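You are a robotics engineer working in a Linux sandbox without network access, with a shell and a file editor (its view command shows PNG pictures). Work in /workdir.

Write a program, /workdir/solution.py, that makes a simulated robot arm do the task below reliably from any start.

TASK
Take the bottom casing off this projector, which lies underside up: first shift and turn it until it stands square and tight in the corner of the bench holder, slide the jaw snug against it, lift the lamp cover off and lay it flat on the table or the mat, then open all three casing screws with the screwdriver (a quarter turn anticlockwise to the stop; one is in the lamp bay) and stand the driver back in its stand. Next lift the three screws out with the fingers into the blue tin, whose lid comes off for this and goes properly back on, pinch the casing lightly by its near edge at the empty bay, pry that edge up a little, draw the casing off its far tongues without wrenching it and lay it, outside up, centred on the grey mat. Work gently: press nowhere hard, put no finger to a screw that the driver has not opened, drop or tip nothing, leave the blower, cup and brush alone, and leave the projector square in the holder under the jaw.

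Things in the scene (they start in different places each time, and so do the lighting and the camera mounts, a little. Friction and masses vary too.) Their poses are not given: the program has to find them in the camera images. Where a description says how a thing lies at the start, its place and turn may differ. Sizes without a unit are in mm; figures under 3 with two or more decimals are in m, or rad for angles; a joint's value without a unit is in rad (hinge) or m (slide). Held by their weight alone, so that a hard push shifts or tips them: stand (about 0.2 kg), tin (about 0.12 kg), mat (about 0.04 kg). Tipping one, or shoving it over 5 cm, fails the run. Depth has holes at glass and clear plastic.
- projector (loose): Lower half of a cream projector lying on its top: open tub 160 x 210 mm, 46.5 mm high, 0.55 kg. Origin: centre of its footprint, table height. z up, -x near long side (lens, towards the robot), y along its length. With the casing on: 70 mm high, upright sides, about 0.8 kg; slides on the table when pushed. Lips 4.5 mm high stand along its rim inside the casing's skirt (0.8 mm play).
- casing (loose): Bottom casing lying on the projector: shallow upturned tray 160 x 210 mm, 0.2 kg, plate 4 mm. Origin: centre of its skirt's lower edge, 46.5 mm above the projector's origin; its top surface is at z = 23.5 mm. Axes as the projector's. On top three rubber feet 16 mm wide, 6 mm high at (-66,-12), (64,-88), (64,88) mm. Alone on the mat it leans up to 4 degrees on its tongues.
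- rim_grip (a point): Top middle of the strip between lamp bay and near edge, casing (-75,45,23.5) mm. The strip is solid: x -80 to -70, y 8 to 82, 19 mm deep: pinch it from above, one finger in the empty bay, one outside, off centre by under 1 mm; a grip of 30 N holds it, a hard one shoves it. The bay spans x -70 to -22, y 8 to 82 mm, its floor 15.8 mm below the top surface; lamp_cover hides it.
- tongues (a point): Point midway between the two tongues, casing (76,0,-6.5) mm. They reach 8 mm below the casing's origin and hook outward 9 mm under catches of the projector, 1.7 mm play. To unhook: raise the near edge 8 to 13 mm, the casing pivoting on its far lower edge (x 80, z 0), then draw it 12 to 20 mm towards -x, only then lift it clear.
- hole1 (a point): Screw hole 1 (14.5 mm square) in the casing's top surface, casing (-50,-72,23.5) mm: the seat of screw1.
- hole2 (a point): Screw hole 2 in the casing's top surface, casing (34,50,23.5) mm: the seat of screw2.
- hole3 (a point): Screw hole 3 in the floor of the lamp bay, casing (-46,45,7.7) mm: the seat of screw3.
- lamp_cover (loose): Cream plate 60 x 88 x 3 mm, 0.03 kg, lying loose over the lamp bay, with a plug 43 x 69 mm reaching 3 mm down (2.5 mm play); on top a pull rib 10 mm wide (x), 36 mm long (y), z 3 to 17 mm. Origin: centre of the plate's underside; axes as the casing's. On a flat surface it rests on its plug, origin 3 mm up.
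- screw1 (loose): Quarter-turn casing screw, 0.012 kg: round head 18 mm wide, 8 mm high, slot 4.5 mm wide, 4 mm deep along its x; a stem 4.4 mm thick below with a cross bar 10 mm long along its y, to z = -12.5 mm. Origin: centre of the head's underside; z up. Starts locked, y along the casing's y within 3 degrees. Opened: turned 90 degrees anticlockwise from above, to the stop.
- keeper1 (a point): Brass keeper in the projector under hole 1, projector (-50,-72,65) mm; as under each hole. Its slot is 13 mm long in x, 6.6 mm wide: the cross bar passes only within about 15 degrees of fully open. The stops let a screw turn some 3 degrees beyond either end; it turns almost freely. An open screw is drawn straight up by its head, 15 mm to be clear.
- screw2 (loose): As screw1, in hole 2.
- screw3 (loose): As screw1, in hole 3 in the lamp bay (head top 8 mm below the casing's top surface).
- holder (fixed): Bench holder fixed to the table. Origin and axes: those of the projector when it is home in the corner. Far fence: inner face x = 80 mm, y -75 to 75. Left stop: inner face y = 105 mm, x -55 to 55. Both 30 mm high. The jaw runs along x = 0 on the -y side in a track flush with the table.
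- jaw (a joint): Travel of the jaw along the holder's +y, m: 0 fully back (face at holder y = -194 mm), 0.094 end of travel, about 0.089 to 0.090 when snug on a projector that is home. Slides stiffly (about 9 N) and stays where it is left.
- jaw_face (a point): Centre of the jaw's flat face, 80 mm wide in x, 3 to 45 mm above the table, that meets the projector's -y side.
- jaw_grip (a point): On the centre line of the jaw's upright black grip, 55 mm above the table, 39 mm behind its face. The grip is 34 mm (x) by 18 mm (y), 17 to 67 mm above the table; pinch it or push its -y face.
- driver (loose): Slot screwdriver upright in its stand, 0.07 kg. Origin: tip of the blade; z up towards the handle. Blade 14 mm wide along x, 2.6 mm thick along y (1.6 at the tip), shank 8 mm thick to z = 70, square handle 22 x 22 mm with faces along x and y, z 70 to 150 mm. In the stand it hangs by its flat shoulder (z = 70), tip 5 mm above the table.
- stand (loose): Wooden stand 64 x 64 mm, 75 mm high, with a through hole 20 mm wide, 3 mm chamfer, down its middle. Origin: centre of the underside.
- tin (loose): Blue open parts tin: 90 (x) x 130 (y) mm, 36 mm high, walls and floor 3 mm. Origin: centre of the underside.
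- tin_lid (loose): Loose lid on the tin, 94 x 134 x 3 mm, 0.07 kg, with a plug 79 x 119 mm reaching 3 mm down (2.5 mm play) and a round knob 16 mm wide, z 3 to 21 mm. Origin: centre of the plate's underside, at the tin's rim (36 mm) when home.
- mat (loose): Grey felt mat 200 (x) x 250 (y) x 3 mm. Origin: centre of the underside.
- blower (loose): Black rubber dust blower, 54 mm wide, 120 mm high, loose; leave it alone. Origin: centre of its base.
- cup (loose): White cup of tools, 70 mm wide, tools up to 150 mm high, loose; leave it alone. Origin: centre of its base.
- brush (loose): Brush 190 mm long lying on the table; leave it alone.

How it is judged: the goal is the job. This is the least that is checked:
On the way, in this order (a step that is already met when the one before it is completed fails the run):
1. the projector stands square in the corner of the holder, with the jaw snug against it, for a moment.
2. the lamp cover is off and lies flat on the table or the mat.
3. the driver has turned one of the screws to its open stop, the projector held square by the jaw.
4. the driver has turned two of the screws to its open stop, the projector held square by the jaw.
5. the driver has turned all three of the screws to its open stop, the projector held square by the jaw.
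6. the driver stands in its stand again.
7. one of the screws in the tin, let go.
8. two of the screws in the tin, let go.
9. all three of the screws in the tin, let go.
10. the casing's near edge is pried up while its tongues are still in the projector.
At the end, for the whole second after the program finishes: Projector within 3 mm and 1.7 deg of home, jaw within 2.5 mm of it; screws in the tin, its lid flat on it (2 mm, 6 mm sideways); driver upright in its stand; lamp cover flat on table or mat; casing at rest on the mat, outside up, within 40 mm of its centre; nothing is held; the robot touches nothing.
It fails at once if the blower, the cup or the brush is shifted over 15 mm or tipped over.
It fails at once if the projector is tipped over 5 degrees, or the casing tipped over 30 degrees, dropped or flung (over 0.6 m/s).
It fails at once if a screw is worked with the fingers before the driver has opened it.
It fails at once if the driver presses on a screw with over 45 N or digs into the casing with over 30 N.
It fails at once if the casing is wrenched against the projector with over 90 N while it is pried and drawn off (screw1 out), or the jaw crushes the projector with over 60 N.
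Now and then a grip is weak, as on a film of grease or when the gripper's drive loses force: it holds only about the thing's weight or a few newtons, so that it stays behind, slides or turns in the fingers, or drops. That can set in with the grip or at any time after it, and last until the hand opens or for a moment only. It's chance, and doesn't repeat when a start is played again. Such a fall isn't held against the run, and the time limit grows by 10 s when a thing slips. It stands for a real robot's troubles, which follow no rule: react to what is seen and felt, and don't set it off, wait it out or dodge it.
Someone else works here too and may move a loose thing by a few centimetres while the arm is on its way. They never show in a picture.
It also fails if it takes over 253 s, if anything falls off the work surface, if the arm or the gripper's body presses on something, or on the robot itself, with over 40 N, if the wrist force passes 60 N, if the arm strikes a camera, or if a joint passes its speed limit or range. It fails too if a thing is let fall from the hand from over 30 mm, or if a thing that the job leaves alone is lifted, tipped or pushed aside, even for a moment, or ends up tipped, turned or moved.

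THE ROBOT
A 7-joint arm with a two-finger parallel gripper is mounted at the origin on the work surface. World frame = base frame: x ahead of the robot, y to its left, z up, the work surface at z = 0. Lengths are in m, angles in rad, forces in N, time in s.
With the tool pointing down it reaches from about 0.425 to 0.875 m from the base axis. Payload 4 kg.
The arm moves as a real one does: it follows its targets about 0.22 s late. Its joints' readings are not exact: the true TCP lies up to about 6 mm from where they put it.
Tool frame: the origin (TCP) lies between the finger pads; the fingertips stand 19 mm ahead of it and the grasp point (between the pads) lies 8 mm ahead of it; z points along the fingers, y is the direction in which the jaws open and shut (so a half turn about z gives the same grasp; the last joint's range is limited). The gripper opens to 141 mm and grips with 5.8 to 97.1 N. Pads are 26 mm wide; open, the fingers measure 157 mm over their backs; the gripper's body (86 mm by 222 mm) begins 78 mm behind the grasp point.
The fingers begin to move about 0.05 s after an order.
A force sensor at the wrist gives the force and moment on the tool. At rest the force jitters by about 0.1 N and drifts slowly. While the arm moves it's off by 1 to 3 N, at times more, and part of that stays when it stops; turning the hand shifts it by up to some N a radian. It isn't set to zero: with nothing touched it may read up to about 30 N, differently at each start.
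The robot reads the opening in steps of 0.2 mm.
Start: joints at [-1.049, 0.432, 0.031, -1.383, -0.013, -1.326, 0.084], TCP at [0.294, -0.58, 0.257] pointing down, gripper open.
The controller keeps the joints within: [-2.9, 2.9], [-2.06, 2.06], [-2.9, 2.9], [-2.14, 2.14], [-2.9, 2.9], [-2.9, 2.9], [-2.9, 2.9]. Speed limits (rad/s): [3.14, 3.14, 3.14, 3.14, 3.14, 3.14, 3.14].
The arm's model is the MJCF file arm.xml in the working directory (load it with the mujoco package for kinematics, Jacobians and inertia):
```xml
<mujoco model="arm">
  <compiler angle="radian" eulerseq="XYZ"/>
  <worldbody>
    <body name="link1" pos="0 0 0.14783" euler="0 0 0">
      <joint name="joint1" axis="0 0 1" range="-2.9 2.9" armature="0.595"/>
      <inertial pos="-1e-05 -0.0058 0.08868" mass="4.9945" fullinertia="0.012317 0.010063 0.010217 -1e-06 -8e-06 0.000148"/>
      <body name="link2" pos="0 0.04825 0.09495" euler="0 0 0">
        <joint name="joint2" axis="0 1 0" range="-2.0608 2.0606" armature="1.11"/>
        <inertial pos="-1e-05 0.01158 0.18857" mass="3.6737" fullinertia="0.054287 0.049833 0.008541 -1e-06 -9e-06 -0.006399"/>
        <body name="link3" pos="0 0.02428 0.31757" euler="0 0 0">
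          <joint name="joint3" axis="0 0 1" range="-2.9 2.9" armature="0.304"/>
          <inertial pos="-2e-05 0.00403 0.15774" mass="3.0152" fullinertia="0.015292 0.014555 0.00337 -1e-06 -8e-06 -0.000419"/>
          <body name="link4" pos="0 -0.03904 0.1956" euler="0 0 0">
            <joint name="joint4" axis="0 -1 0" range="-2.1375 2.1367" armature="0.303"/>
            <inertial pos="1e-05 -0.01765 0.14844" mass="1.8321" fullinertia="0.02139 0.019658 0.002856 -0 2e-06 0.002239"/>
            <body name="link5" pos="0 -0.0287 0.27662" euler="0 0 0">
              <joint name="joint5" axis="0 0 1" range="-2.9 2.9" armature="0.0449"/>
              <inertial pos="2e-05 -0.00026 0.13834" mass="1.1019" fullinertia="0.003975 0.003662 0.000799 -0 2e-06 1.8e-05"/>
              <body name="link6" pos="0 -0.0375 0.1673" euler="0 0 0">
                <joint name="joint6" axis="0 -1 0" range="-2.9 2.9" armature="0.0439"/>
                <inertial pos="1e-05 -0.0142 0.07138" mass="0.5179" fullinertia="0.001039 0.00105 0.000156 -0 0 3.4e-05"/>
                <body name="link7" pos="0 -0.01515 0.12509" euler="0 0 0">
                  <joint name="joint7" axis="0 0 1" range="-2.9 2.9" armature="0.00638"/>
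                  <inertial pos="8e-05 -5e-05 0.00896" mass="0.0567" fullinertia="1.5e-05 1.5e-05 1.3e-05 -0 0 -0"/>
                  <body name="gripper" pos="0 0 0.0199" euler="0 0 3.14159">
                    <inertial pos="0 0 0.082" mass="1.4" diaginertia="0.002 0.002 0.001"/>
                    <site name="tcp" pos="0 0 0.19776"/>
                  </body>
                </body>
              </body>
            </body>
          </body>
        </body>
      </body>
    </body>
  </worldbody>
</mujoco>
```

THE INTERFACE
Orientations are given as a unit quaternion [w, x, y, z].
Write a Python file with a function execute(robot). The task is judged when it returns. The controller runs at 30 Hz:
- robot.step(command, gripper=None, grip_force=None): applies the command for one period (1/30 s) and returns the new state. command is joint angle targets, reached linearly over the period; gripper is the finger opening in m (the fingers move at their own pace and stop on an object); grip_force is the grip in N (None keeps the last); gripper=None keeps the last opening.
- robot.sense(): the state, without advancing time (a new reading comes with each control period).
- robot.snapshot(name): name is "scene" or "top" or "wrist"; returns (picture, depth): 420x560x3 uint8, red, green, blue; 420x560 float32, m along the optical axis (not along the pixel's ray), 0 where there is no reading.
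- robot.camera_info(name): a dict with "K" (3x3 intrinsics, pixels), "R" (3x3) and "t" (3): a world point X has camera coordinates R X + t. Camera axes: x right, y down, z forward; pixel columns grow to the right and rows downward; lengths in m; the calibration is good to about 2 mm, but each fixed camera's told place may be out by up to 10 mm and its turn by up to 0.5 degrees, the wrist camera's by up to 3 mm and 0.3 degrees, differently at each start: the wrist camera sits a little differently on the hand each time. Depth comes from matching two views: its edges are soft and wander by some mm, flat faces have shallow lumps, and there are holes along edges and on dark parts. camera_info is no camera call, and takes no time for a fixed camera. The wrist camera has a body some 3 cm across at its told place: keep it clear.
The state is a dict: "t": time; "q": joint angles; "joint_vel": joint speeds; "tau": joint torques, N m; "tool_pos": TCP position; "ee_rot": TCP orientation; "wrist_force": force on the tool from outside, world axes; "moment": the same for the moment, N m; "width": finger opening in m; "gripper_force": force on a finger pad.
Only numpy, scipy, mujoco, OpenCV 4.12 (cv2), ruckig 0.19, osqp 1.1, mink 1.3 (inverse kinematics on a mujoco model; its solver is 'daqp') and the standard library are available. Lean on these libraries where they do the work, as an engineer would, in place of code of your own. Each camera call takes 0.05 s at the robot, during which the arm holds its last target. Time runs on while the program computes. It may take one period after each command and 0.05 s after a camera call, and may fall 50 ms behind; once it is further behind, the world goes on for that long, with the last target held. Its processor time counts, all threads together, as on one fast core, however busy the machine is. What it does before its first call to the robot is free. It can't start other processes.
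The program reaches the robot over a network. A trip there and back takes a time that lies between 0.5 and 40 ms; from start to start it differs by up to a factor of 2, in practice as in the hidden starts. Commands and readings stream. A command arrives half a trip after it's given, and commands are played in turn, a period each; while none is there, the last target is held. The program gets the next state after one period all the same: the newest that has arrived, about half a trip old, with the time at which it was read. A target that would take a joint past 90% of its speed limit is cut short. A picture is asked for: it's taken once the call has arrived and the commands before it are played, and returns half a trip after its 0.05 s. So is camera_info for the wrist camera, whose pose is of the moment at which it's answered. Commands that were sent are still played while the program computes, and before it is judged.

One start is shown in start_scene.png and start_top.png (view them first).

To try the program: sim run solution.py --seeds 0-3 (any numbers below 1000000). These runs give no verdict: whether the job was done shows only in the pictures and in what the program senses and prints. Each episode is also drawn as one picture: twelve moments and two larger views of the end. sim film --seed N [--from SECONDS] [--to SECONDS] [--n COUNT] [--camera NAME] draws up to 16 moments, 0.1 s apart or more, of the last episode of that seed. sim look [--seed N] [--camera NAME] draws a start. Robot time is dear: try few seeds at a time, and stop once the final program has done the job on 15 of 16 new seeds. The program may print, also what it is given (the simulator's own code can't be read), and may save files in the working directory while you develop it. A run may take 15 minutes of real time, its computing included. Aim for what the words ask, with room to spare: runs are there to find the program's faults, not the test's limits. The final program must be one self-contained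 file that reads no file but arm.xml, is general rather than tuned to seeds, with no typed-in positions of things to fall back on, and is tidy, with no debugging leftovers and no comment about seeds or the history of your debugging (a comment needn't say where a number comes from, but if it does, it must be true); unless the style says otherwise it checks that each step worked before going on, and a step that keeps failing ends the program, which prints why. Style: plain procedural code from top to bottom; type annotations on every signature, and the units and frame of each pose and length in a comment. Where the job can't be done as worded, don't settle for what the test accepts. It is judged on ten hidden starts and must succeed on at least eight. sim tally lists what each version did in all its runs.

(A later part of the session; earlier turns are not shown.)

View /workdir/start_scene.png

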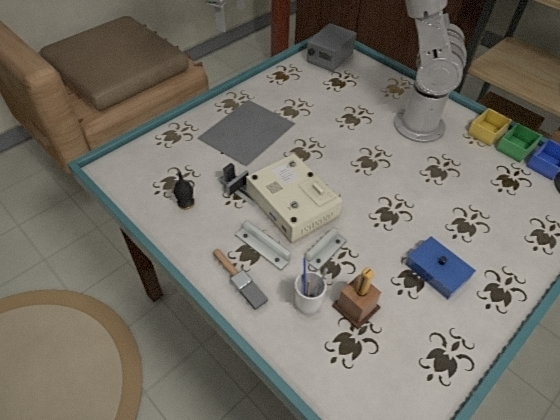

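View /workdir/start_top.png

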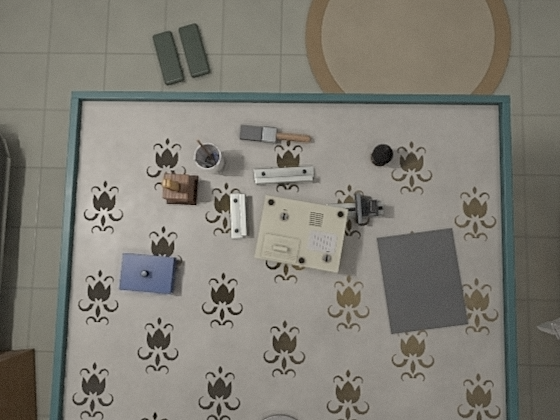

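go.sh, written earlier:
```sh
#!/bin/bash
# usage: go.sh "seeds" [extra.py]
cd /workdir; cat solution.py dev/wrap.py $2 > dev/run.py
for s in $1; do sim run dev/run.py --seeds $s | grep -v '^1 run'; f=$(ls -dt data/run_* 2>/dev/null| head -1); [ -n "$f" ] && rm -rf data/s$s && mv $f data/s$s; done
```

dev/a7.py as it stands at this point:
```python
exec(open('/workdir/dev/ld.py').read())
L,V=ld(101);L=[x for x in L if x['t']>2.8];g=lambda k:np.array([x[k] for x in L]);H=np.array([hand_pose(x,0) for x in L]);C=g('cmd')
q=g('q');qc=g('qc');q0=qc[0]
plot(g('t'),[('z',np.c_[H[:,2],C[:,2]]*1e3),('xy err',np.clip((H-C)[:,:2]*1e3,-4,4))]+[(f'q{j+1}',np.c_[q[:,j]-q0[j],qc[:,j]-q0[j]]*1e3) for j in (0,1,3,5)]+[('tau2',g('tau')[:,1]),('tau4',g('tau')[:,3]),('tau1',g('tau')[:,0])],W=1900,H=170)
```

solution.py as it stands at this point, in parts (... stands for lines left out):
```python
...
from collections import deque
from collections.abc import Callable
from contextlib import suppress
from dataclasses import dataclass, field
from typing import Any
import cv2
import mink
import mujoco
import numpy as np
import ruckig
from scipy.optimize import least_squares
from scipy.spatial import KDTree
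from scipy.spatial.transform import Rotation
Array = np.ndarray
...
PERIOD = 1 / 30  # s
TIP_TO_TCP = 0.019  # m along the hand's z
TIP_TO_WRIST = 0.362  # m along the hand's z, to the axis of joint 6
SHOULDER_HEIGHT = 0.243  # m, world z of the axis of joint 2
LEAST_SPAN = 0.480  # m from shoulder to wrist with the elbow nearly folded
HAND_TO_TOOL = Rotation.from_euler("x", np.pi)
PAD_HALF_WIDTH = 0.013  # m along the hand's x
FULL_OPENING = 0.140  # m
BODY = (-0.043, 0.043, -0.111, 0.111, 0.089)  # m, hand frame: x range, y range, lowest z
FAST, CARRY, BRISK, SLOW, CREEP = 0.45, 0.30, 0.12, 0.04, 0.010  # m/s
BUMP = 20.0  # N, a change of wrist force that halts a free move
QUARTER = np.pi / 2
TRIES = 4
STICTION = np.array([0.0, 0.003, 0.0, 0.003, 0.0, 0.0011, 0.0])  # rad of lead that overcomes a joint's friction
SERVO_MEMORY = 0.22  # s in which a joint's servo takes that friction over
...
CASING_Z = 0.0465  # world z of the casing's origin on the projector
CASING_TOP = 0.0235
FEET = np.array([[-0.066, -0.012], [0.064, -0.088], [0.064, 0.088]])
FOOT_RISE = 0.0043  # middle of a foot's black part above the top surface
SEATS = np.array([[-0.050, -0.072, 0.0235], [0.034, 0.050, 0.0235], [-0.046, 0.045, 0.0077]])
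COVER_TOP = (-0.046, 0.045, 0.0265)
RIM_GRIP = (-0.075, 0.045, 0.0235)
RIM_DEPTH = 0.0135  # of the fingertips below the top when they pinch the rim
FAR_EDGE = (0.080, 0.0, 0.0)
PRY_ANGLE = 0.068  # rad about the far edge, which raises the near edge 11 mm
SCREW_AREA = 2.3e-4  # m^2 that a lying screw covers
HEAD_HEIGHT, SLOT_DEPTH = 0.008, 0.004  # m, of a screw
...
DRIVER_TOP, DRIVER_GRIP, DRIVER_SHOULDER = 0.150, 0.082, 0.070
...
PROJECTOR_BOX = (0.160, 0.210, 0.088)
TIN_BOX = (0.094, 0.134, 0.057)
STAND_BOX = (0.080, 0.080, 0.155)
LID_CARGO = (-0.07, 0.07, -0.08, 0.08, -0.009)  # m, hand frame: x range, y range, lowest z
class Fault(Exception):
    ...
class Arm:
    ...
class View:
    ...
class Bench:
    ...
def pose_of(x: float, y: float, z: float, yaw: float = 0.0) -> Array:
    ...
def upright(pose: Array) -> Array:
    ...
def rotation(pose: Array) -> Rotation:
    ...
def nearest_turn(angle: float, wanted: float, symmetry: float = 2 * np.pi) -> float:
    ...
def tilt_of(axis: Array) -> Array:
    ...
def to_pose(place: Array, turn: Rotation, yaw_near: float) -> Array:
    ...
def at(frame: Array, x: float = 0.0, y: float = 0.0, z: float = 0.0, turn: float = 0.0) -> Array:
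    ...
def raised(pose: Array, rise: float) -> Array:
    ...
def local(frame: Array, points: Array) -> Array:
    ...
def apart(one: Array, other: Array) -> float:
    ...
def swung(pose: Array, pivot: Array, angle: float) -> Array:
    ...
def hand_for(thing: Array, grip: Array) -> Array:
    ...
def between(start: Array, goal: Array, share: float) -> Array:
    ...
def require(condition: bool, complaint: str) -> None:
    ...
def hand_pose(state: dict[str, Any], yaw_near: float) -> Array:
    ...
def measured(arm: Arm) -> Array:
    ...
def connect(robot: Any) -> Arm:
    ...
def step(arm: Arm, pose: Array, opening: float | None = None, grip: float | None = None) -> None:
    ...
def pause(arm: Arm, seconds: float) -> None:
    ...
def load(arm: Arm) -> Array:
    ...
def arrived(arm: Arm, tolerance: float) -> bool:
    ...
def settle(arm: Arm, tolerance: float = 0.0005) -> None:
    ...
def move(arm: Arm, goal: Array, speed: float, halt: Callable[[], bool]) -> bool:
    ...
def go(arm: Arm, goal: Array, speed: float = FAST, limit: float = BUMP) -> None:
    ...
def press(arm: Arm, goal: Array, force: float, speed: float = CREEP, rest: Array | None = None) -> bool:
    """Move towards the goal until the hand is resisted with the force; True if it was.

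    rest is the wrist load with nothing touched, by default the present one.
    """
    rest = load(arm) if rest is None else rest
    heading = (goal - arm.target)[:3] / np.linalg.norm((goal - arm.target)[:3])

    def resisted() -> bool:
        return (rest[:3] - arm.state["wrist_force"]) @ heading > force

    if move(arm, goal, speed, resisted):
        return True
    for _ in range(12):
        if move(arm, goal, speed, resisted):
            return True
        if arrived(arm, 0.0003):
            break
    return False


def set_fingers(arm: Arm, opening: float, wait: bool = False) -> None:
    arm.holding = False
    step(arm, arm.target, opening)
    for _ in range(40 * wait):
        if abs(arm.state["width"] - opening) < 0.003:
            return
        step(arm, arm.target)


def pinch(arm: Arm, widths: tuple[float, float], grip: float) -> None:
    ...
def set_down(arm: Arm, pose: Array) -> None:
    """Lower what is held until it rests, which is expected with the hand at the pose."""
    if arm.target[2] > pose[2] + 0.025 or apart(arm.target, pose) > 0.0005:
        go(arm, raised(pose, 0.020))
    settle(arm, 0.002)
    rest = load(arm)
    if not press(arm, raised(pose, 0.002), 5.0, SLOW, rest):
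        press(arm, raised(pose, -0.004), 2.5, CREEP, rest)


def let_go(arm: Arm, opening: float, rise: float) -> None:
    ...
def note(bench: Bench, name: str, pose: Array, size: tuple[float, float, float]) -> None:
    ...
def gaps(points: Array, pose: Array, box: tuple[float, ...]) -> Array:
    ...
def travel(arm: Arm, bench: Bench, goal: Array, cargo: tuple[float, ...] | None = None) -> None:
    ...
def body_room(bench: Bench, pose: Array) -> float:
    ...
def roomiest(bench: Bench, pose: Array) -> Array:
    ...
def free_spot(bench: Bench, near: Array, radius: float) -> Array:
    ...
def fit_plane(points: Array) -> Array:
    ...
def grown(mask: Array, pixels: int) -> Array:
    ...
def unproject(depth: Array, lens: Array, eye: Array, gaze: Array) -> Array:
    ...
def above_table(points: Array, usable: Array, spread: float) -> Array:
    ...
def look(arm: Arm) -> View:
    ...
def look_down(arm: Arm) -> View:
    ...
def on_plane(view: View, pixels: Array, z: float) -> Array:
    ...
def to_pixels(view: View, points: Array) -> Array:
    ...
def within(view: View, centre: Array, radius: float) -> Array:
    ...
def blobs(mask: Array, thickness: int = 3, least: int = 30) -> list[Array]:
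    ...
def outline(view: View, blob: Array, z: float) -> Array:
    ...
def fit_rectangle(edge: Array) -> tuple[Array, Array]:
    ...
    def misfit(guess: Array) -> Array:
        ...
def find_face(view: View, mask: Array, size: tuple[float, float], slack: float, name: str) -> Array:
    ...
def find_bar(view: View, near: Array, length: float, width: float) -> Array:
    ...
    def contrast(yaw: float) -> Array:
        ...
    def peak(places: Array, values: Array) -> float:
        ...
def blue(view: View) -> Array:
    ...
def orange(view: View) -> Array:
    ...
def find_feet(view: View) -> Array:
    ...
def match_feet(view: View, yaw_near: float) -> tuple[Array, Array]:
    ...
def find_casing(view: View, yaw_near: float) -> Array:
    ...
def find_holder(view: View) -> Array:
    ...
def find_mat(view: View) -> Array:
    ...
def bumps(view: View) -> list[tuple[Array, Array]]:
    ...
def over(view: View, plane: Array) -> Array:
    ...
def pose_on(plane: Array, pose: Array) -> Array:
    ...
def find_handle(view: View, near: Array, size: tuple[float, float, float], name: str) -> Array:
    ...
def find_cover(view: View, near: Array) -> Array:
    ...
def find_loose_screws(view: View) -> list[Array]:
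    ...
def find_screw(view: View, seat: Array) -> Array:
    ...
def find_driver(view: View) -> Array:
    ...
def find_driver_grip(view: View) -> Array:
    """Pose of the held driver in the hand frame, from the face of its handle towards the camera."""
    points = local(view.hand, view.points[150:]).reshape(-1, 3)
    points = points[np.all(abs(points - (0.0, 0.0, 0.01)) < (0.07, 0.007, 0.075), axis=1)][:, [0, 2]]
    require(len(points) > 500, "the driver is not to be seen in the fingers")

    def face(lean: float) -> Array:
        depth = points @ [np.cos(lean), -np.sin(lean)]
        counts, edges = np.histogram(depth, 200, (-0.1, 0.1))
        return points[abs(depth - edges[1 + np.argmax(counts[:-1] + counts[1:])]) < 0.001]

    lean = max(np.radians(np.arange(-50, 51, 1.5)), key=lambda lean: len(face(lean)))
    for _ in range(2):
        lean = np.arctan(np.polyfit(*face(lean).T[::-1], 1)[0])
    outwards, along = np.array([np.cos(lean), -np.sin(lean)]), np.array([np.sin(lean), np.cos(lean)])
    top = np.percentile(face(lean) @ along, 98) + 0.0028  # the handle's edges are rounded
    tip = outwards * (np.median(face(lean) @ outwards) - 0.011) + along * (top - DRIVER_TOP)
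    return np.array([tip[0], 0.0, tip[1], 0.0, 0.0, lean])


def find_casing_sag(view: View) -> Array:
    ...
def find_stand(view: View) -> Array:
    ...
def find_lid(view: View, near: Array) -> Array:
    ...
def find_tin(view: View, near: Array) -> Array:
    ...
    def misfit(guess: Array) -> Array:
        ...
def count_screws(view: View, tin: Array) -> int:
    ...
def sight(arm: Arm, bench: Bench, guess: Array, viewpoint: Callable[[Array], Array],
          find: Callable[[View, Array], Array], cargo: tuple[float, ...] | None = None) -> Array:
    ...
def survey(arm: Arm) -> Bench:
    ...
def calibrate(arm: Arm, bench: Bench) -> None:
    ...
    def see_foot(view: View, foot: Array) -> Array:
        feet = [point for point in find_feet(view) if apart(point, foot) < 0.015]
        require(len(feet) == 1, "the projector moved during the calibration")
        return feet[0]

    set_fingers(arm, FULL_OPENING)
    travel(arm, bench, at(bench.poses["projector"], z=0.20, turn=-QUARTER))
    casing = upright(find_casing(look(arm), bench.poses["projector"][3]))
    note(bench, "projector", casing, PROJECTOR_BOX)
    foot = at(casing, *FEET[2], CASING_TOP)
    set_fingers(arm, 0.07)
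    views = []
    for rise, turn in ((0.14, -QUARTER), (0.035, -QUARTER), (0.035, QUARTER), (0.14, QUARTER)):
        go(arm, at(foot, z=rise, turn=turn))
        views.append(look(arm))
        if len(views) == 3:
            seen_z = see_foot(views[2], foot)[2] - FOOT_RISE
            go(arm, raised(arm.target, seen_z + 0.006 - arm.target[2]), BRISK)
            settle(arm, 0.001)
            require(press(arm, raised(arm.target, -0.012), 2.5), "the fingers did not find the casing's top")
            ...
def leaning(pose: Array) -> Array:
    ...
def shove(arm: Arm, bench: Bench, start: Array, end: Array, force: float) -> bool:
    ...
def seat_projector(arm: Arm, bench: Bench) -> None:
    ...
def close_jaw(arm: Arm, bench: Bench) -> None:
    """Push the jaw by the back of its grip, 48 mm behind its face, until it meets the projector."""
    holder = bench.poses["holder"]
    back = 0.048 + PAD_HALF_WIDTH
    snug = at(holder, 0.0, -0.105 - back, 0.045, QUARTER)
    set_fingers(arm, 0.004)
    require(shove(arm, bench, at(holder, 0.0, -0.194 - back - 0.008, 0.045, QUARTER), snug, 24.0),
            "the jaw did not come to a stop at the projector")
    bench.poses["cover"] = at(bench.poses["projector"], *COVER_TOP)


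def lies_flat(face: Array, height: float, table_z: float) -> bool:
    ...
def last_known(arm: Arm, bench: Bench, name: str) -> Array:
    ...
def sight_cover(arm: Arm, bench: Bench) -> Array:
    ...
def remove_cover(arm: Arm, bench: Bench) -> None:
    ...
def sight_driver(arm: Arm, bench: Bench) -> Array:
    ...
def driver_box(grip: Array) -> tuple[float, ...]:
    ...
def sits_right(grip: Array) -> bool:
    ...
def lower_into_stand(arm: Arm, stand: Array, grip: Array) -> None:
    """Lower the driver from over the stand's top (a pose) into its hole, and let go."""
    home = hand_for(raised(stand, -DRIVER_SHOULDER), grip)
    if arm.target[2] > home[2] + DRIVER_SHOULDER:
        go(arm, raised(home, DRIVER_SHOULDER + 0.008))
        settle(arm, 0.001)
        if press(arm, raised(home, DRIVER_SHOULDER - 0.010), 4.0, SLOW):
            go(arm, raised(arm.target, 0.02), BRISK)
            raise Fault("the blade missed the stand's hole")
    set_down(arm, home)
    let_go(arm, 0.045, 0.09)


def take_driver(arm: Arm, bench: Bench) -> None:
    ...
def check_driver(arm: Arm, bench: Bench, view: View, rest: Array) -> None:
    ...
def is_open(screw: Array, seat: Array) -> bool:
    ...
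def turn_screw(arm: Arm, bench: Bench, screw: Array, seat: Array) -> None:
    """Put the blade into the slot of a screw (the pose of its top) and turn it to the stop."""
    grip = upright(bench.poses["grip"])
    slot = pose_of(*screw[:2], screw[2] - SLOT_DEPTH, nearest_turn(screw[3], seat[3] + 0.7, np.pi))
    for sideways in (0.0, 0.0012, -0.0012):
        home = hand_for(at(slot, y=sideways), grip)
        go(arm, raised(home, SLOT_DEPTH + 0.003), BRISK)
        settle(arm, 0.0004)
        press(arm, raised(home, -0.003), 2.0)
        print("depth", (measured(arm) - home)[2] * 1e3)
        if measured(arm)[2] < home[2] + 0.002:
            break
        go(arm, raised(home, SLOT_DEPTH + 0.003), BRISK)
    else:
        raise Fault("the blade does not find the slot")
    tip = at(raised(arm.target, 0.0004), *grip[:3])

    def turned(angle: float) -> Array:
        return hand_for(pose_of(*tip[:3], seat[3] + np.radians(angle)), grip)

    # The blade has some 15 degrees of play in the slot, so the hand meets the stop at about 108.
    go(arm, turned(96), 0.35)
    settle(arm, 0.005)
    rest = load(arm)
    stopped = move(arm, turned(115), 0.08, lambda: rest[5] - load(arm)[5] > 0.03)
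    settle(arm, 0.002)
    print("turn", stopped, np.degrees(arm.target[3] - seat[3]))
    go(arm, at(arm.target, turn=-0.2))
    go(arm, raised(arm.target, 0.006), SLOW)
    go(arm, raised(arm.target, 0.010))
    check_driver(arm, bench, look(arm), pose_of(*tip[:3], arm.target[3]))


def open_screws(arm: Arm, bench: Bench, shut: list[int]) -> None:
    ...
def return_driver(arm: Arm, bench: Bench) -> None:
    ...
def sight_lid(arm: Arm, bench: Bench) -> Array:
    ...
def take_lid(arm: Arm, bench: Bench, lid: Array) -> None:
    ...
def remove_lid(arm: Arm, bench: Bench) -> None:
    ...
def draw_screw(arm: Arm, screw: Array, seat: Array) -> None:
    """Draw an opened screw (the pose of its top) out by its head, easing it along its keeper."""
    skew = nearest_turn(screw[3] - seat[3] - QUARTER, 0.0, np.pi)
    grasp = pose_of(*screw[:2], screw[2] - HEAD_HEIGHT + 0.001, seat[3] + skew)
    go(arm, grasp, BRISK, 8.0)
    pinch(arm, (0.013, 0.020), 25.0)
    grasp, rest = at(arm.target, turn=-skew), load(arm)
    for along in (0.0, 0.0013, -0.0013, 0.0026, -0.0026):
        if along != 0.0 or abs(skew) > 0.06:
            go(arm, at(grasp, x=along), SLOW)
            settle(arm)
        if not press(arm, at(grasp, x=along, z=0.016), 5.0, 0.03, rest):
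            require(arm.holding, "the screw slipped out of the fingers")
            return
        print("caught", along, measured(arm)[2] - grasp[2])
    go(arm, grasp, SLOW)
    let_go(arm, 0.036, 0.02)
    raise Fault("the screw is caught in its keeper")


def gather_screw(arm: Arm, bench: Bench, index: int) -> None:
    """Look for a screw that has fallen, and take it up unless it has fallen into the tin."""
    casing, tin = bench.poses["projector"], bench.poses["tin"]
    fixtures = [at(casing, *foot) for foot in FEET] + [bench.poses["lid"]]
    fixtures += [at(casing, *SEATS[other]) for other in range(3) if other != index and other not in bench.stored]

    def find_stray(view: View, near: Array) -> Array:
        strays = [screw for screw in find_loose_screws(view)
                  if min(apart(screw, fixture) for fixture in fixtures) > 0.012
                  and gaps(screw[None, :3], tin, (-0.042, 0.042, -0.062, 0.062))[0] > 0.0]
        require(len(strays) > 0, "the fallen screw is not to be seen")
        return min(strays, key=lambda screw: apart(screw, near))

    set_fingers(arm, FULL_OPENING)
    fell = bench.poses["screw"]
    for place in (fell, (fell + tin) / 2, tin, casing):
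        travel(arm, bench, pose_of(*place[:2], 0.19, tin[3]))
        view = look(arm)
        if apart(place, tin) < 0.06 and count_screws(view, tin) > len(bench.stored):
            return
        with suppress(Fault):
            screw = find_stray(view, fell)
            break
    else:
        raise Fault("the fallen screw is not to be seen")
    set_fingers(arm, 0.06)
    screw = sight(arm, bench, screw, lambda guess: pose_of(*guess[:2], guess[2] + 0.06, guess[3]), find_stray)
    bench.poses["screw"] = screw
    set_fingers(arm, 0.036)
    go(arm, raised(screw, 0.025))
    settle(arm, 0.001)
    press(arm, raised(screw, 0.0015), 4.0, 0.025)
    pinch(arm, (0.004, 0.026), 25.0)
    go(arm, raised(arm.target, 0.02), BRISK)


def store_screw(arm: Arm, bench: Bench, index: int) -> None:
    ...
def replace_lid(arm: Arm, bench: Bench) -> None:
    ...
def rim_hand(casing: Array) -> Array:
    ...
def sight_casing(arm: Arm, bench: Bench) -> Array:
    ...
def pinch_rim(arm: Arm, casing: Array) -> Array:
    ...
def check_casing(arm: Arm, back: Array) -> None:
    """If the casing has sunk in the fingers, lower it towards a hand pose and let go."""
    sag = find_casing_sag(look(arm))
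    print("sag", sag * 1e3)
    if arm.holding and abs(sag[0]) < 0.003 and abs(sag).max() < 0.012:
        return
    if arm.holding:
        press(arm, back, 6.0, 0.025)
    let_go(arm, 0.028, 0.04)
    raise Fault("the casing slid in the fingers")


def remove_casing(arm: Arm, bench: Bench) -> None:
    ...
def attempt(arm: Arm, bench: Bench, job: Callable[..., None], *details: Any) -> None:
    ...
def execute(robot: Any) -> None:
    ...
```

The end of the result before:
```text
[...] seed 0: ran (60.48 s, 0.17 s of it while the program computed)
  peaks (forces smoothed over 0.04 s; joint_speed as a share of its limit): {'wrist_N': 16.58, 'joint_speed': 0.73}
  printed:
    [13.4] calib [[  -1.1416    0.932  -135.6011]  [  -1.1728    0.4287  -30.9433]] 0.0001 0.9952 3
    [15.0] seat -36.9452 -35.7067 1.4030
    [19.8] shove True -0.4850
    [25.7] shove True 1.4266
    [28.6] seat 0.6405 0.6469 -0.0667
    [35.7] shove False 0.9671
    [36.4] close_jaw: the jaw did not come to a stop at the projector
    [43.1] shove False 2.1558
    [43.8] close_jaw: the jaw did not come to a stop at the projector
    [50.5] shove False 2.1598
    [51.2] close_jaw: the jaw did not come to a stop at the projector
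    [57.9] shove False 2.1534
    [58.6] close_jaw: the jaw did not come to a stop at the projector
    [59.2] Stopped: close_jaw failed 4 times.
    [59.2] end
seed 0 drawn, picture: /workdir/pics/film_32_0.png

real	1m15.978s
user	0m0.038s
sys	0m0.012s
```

```bash
cd /workdir; python - <<'E'
exec(open('/workdir/dev/ld.py').read())
L,V=ld(0)
L=[x for x in L if 17<=x['t']<=44];g=lambda k:np.array([x[k] for x in L]);H=np.array([hand_pose(x,x['cmd'][3]) for x in L])
plot(g('t'),[('pos',H[:,:3]*1e3-H[0,:3]*1e3),('err',np.clip((g('cmd')-H)[:,:3]*1e3,-15,15)),('F',g('wrist_force')-L[0]['wrist_force']),('qerr',np.clip((g('qc')-g('q'))*1e3,-30,30)),('tau',g('tau')[:,[0,2,4]])],W=1900,H=220)
E
```

View /workdir/pics/p.png

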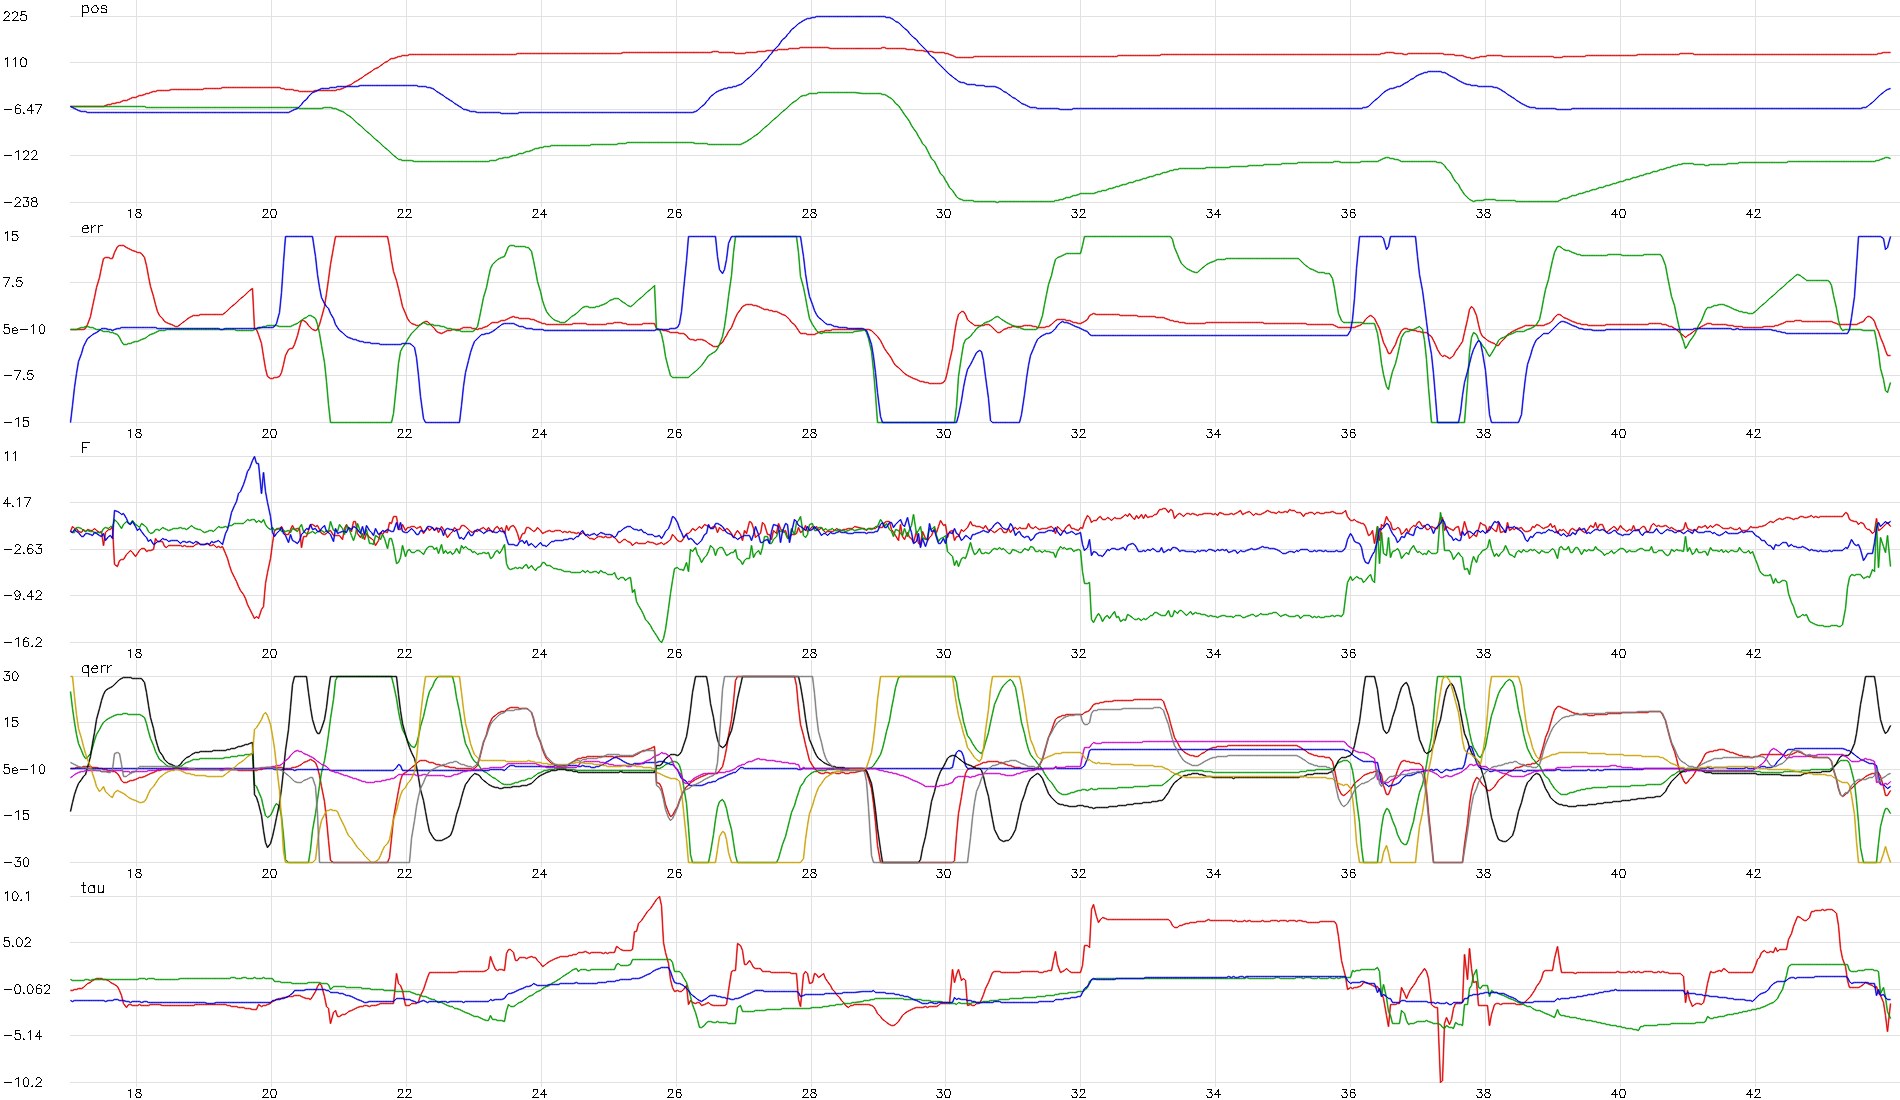

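```bash
cd /workdir; cat > dev/ed.py <<'E'
s=open('/workdir/solution.py').read()
def rep(a,b):
    global s
    assert s.count(a)>=1,a
    s=s.replace(a,b)
def cut(a,b,new):
    global s
    i=s.index(a);j=s.index(b,i) if b else len(s)
    s=s[:i]+new+s[j:]
def save(): open('/workdir/solution.py','w').write(s)
E
python - <<'E'
exec(open('/workdir/dev/ed.py').read())
cut('def press','def set_fingers','''def press(arm: Arm, force: float, *legs: tuple[Array, float]) -> bool:
    """Move through legs (hand pose, speed) until the hand is resisted with the force; True if it was."""
    rest, way = load(arm), (legs[-1][0] - arm.target)[:3]

    def resisted() -> bool:
        return (rest[:3] - arm.state["wrist_force"]) @ way > force * np.linalg.norm(way)

    if any(move(arm, goal, speed, resisted) for goal, speed in legs):
        return True
    for _ in range(12):
        if move(arm, *legs[-1], resisted):
            return True
        if arrived(arm, 0.001):
            break
    return False


''')
rep('''    rest = load(arm)
    if not press(arm, raised(pose, 0.002), 5.0, SLOW, rest):
        press(arm, raised(pose, -0.004), 2.5, CREEP, rest)
''','''    press(arm, 3.0, (raised(pose, 0.002), SLOW), (raised(pose, -0.006), CREEP))
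''')
rep('''    rest = load(arm)
    stopped = (press(arm, leaning(at(end, x=-0.005)), force, 1.25 * SLOW, rest)
               or press(arm, leaning(at(end, x=0.010)), force, CREEP, rest))
''','''    stopped = press(arm, force, (leaning(at(end, x=-0.002)), 0.055), (leaning(at(end, x=0.030)), 0.016))
''')
rep('snug, 24.0)','snug, 20.0)')
rep('press(arm, raised(arm.target, -0.012), 2.5)','press(arm, 2.5, (raised(arm.target, -0.014), CREEP))')
rep('press(arm, raised(home, DRIVER_SHOULDER - 0.010), 4.0, SLOW)','press(arm, 4.0, (raised(home, DRIVER_SHOULDER - 0.010), SLOW))')
rep('press(arm, raised(home, -0.003), 2.0)','press(arm, 2.0, (raised(home, -0.004), CREEP))')
rep('press(arm, at(grasp, x=along, z=0.016), 5.0, 0.03, rest)','press(arm, 5.0, (at(grasp, x=along, z=0.017), 0.03))')
rep('grasp, rest = at(arm.target, turn=-skew), load(arm)','grasp = at(arm.target, turn=-skew)')
rep('press(arm, raised(screw, 0.0015), 4.0, 0.025)','press(arm, 4.0, (raised(screw, 0.0015), 0.025))')
rep('press(arm, back, 6.0, 0.025)','press(arm, 6.0, (back, 0.025))')
rep('''        lean = np.arctan(np.polyfit(*face(lean).T[::-1], 1)[0])
''','''        x, z = face(lean).T
        middle = (z > np.percentile(z, 12)) & (z < np.percentile(z, 85))
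        lean = np.arctan(np.polyfit(z[middle], x[middle], 1)[0])
''')
save()
E
time dev/go.sh 0
```

```text
seed 0: ran (166.27 s, 0.62 s of it while the program computed)
  peaks (forces smoothed over 0.04 s; joint_speed as a share of its limit): {'wrist_N': 23.89, 'joint_speed': 0.73}
  printed:
    [13.3] calib [[  -1.2081    0.9745 -135.6054]  [  -1.1795    0.4702  -30.9764]] -0.0000 0.9958 3
    [14.7] seat -36.7778 -35.4722 1.4079
    [18.6] shove True -0.5404
    [23.7] shove True 1.6139
    [26.6] seat 0.7691 0.8248 -0.1421
    [32.8] shove True 2.3468
    [42.0] cover [ 0.4695 -0.2043  0.0061 -0.0298 -0.005  -0.0029]
    [49.0] grip [-0.0003  0.     -0.0816  0.      0.     -0.005 ]
    [51.6] grip [-0.0003  0.     -0.0816  0.      0.     -0.0054]
    [51.6] screw 1 [-0.096   0.8537  8.0908] 1.1282
    [51.6] screw 0 [0.7105 0.6579 8.0744] -1.0973
    [53.5] depth -0.2679
    [56.3] turn False 115.0000
    [57.7] grip [-0.0003  0.     -0.0815  0.      0.     -0.005 ]
    [60.6] grip [-0.0008  0.     -0.0821  0.      0.     -0.0016]
    [60.6] screw 2 [-0.2147  1.8403  7.9596] 1.5691
    [60.6] screw 0 [-0.3273  1.8802  8.0284] -1.6897
    [60.6] screw 1 [-1.493   1.2131  7.9322] -87.7340
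    [62.6] depth -0.6405
    [65.3] turn False 115.0000
    [66.7] grip [-0.0007  0.     -0.0819  0.      0.     -0.0015]
    [69.8] grip [-0.0007  0.     -0.0818  0.      0.     -0.0023]
    [69.8] screw 0 [-1.13    1.5362  8.1561] -1.0564
    [69.8] screw 2 [-2.7432  0.7198  7.7727] -87.0513
    [71.7] depth -0.5969
    [74.5] turn False 115.0000
    [75.8] grip [-0.0008  0.     -0.0821  0.      0.     -0.0009]
    [78.5] grip [-0.001   0.     -0.0826  0.      0.      0.0008]
    [78.5] screw 0 [-1.8178  0.3691  8.0441] -86.3857
    [97.9] pick 1 [-1.6054 -0.1589  7.8432] -87.7886
    [100.3] store_screw: the screw slipped out of the fingers
    [101.7] pick 1 [-0.515  -0.1253  7.7044] 81.7558
    [114.8] pick 2 [-1.2782  1.2748  7.8141] -85.7456
    [127.3] pick 0 [-1.958   0.7924  7.9622] -86.2606
    [142.2] tin [-0.0006  0.0015  0.0001  0.0029  0.      0.    ]
    [144.8] lid on -0.0000
    [146.6] lid [-0.0838 -0.1653  2.9529] [0.2392 0.0897 0.0255]
    [149.3] casing [ 0.3515  0.1336 -0.0483] [ 0.1155 -0.1852 -0.1821]
    [151.3] shift [-0.9532  1.4489 -0.0796]
    [155.4] sag [ 0.3594 -0.4972  0.1837]
    [157.7] sag [0.4533 3.5955 0.7344]
    [161.9] casing down 0.0001
    [164.5] mat seen
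    [164.5] casing [ 0.0092 -0.0031  0.0044 -0.0165 -0.0573 -0.015 ]
    [164.5] Done: the casing lies on the mat.
    [164.5] end
seed 0 drawn, picture: /workdir/pics/film_33_0.png

real	5m34.170s
user	0m0.055s
sys	0m0.010s
```

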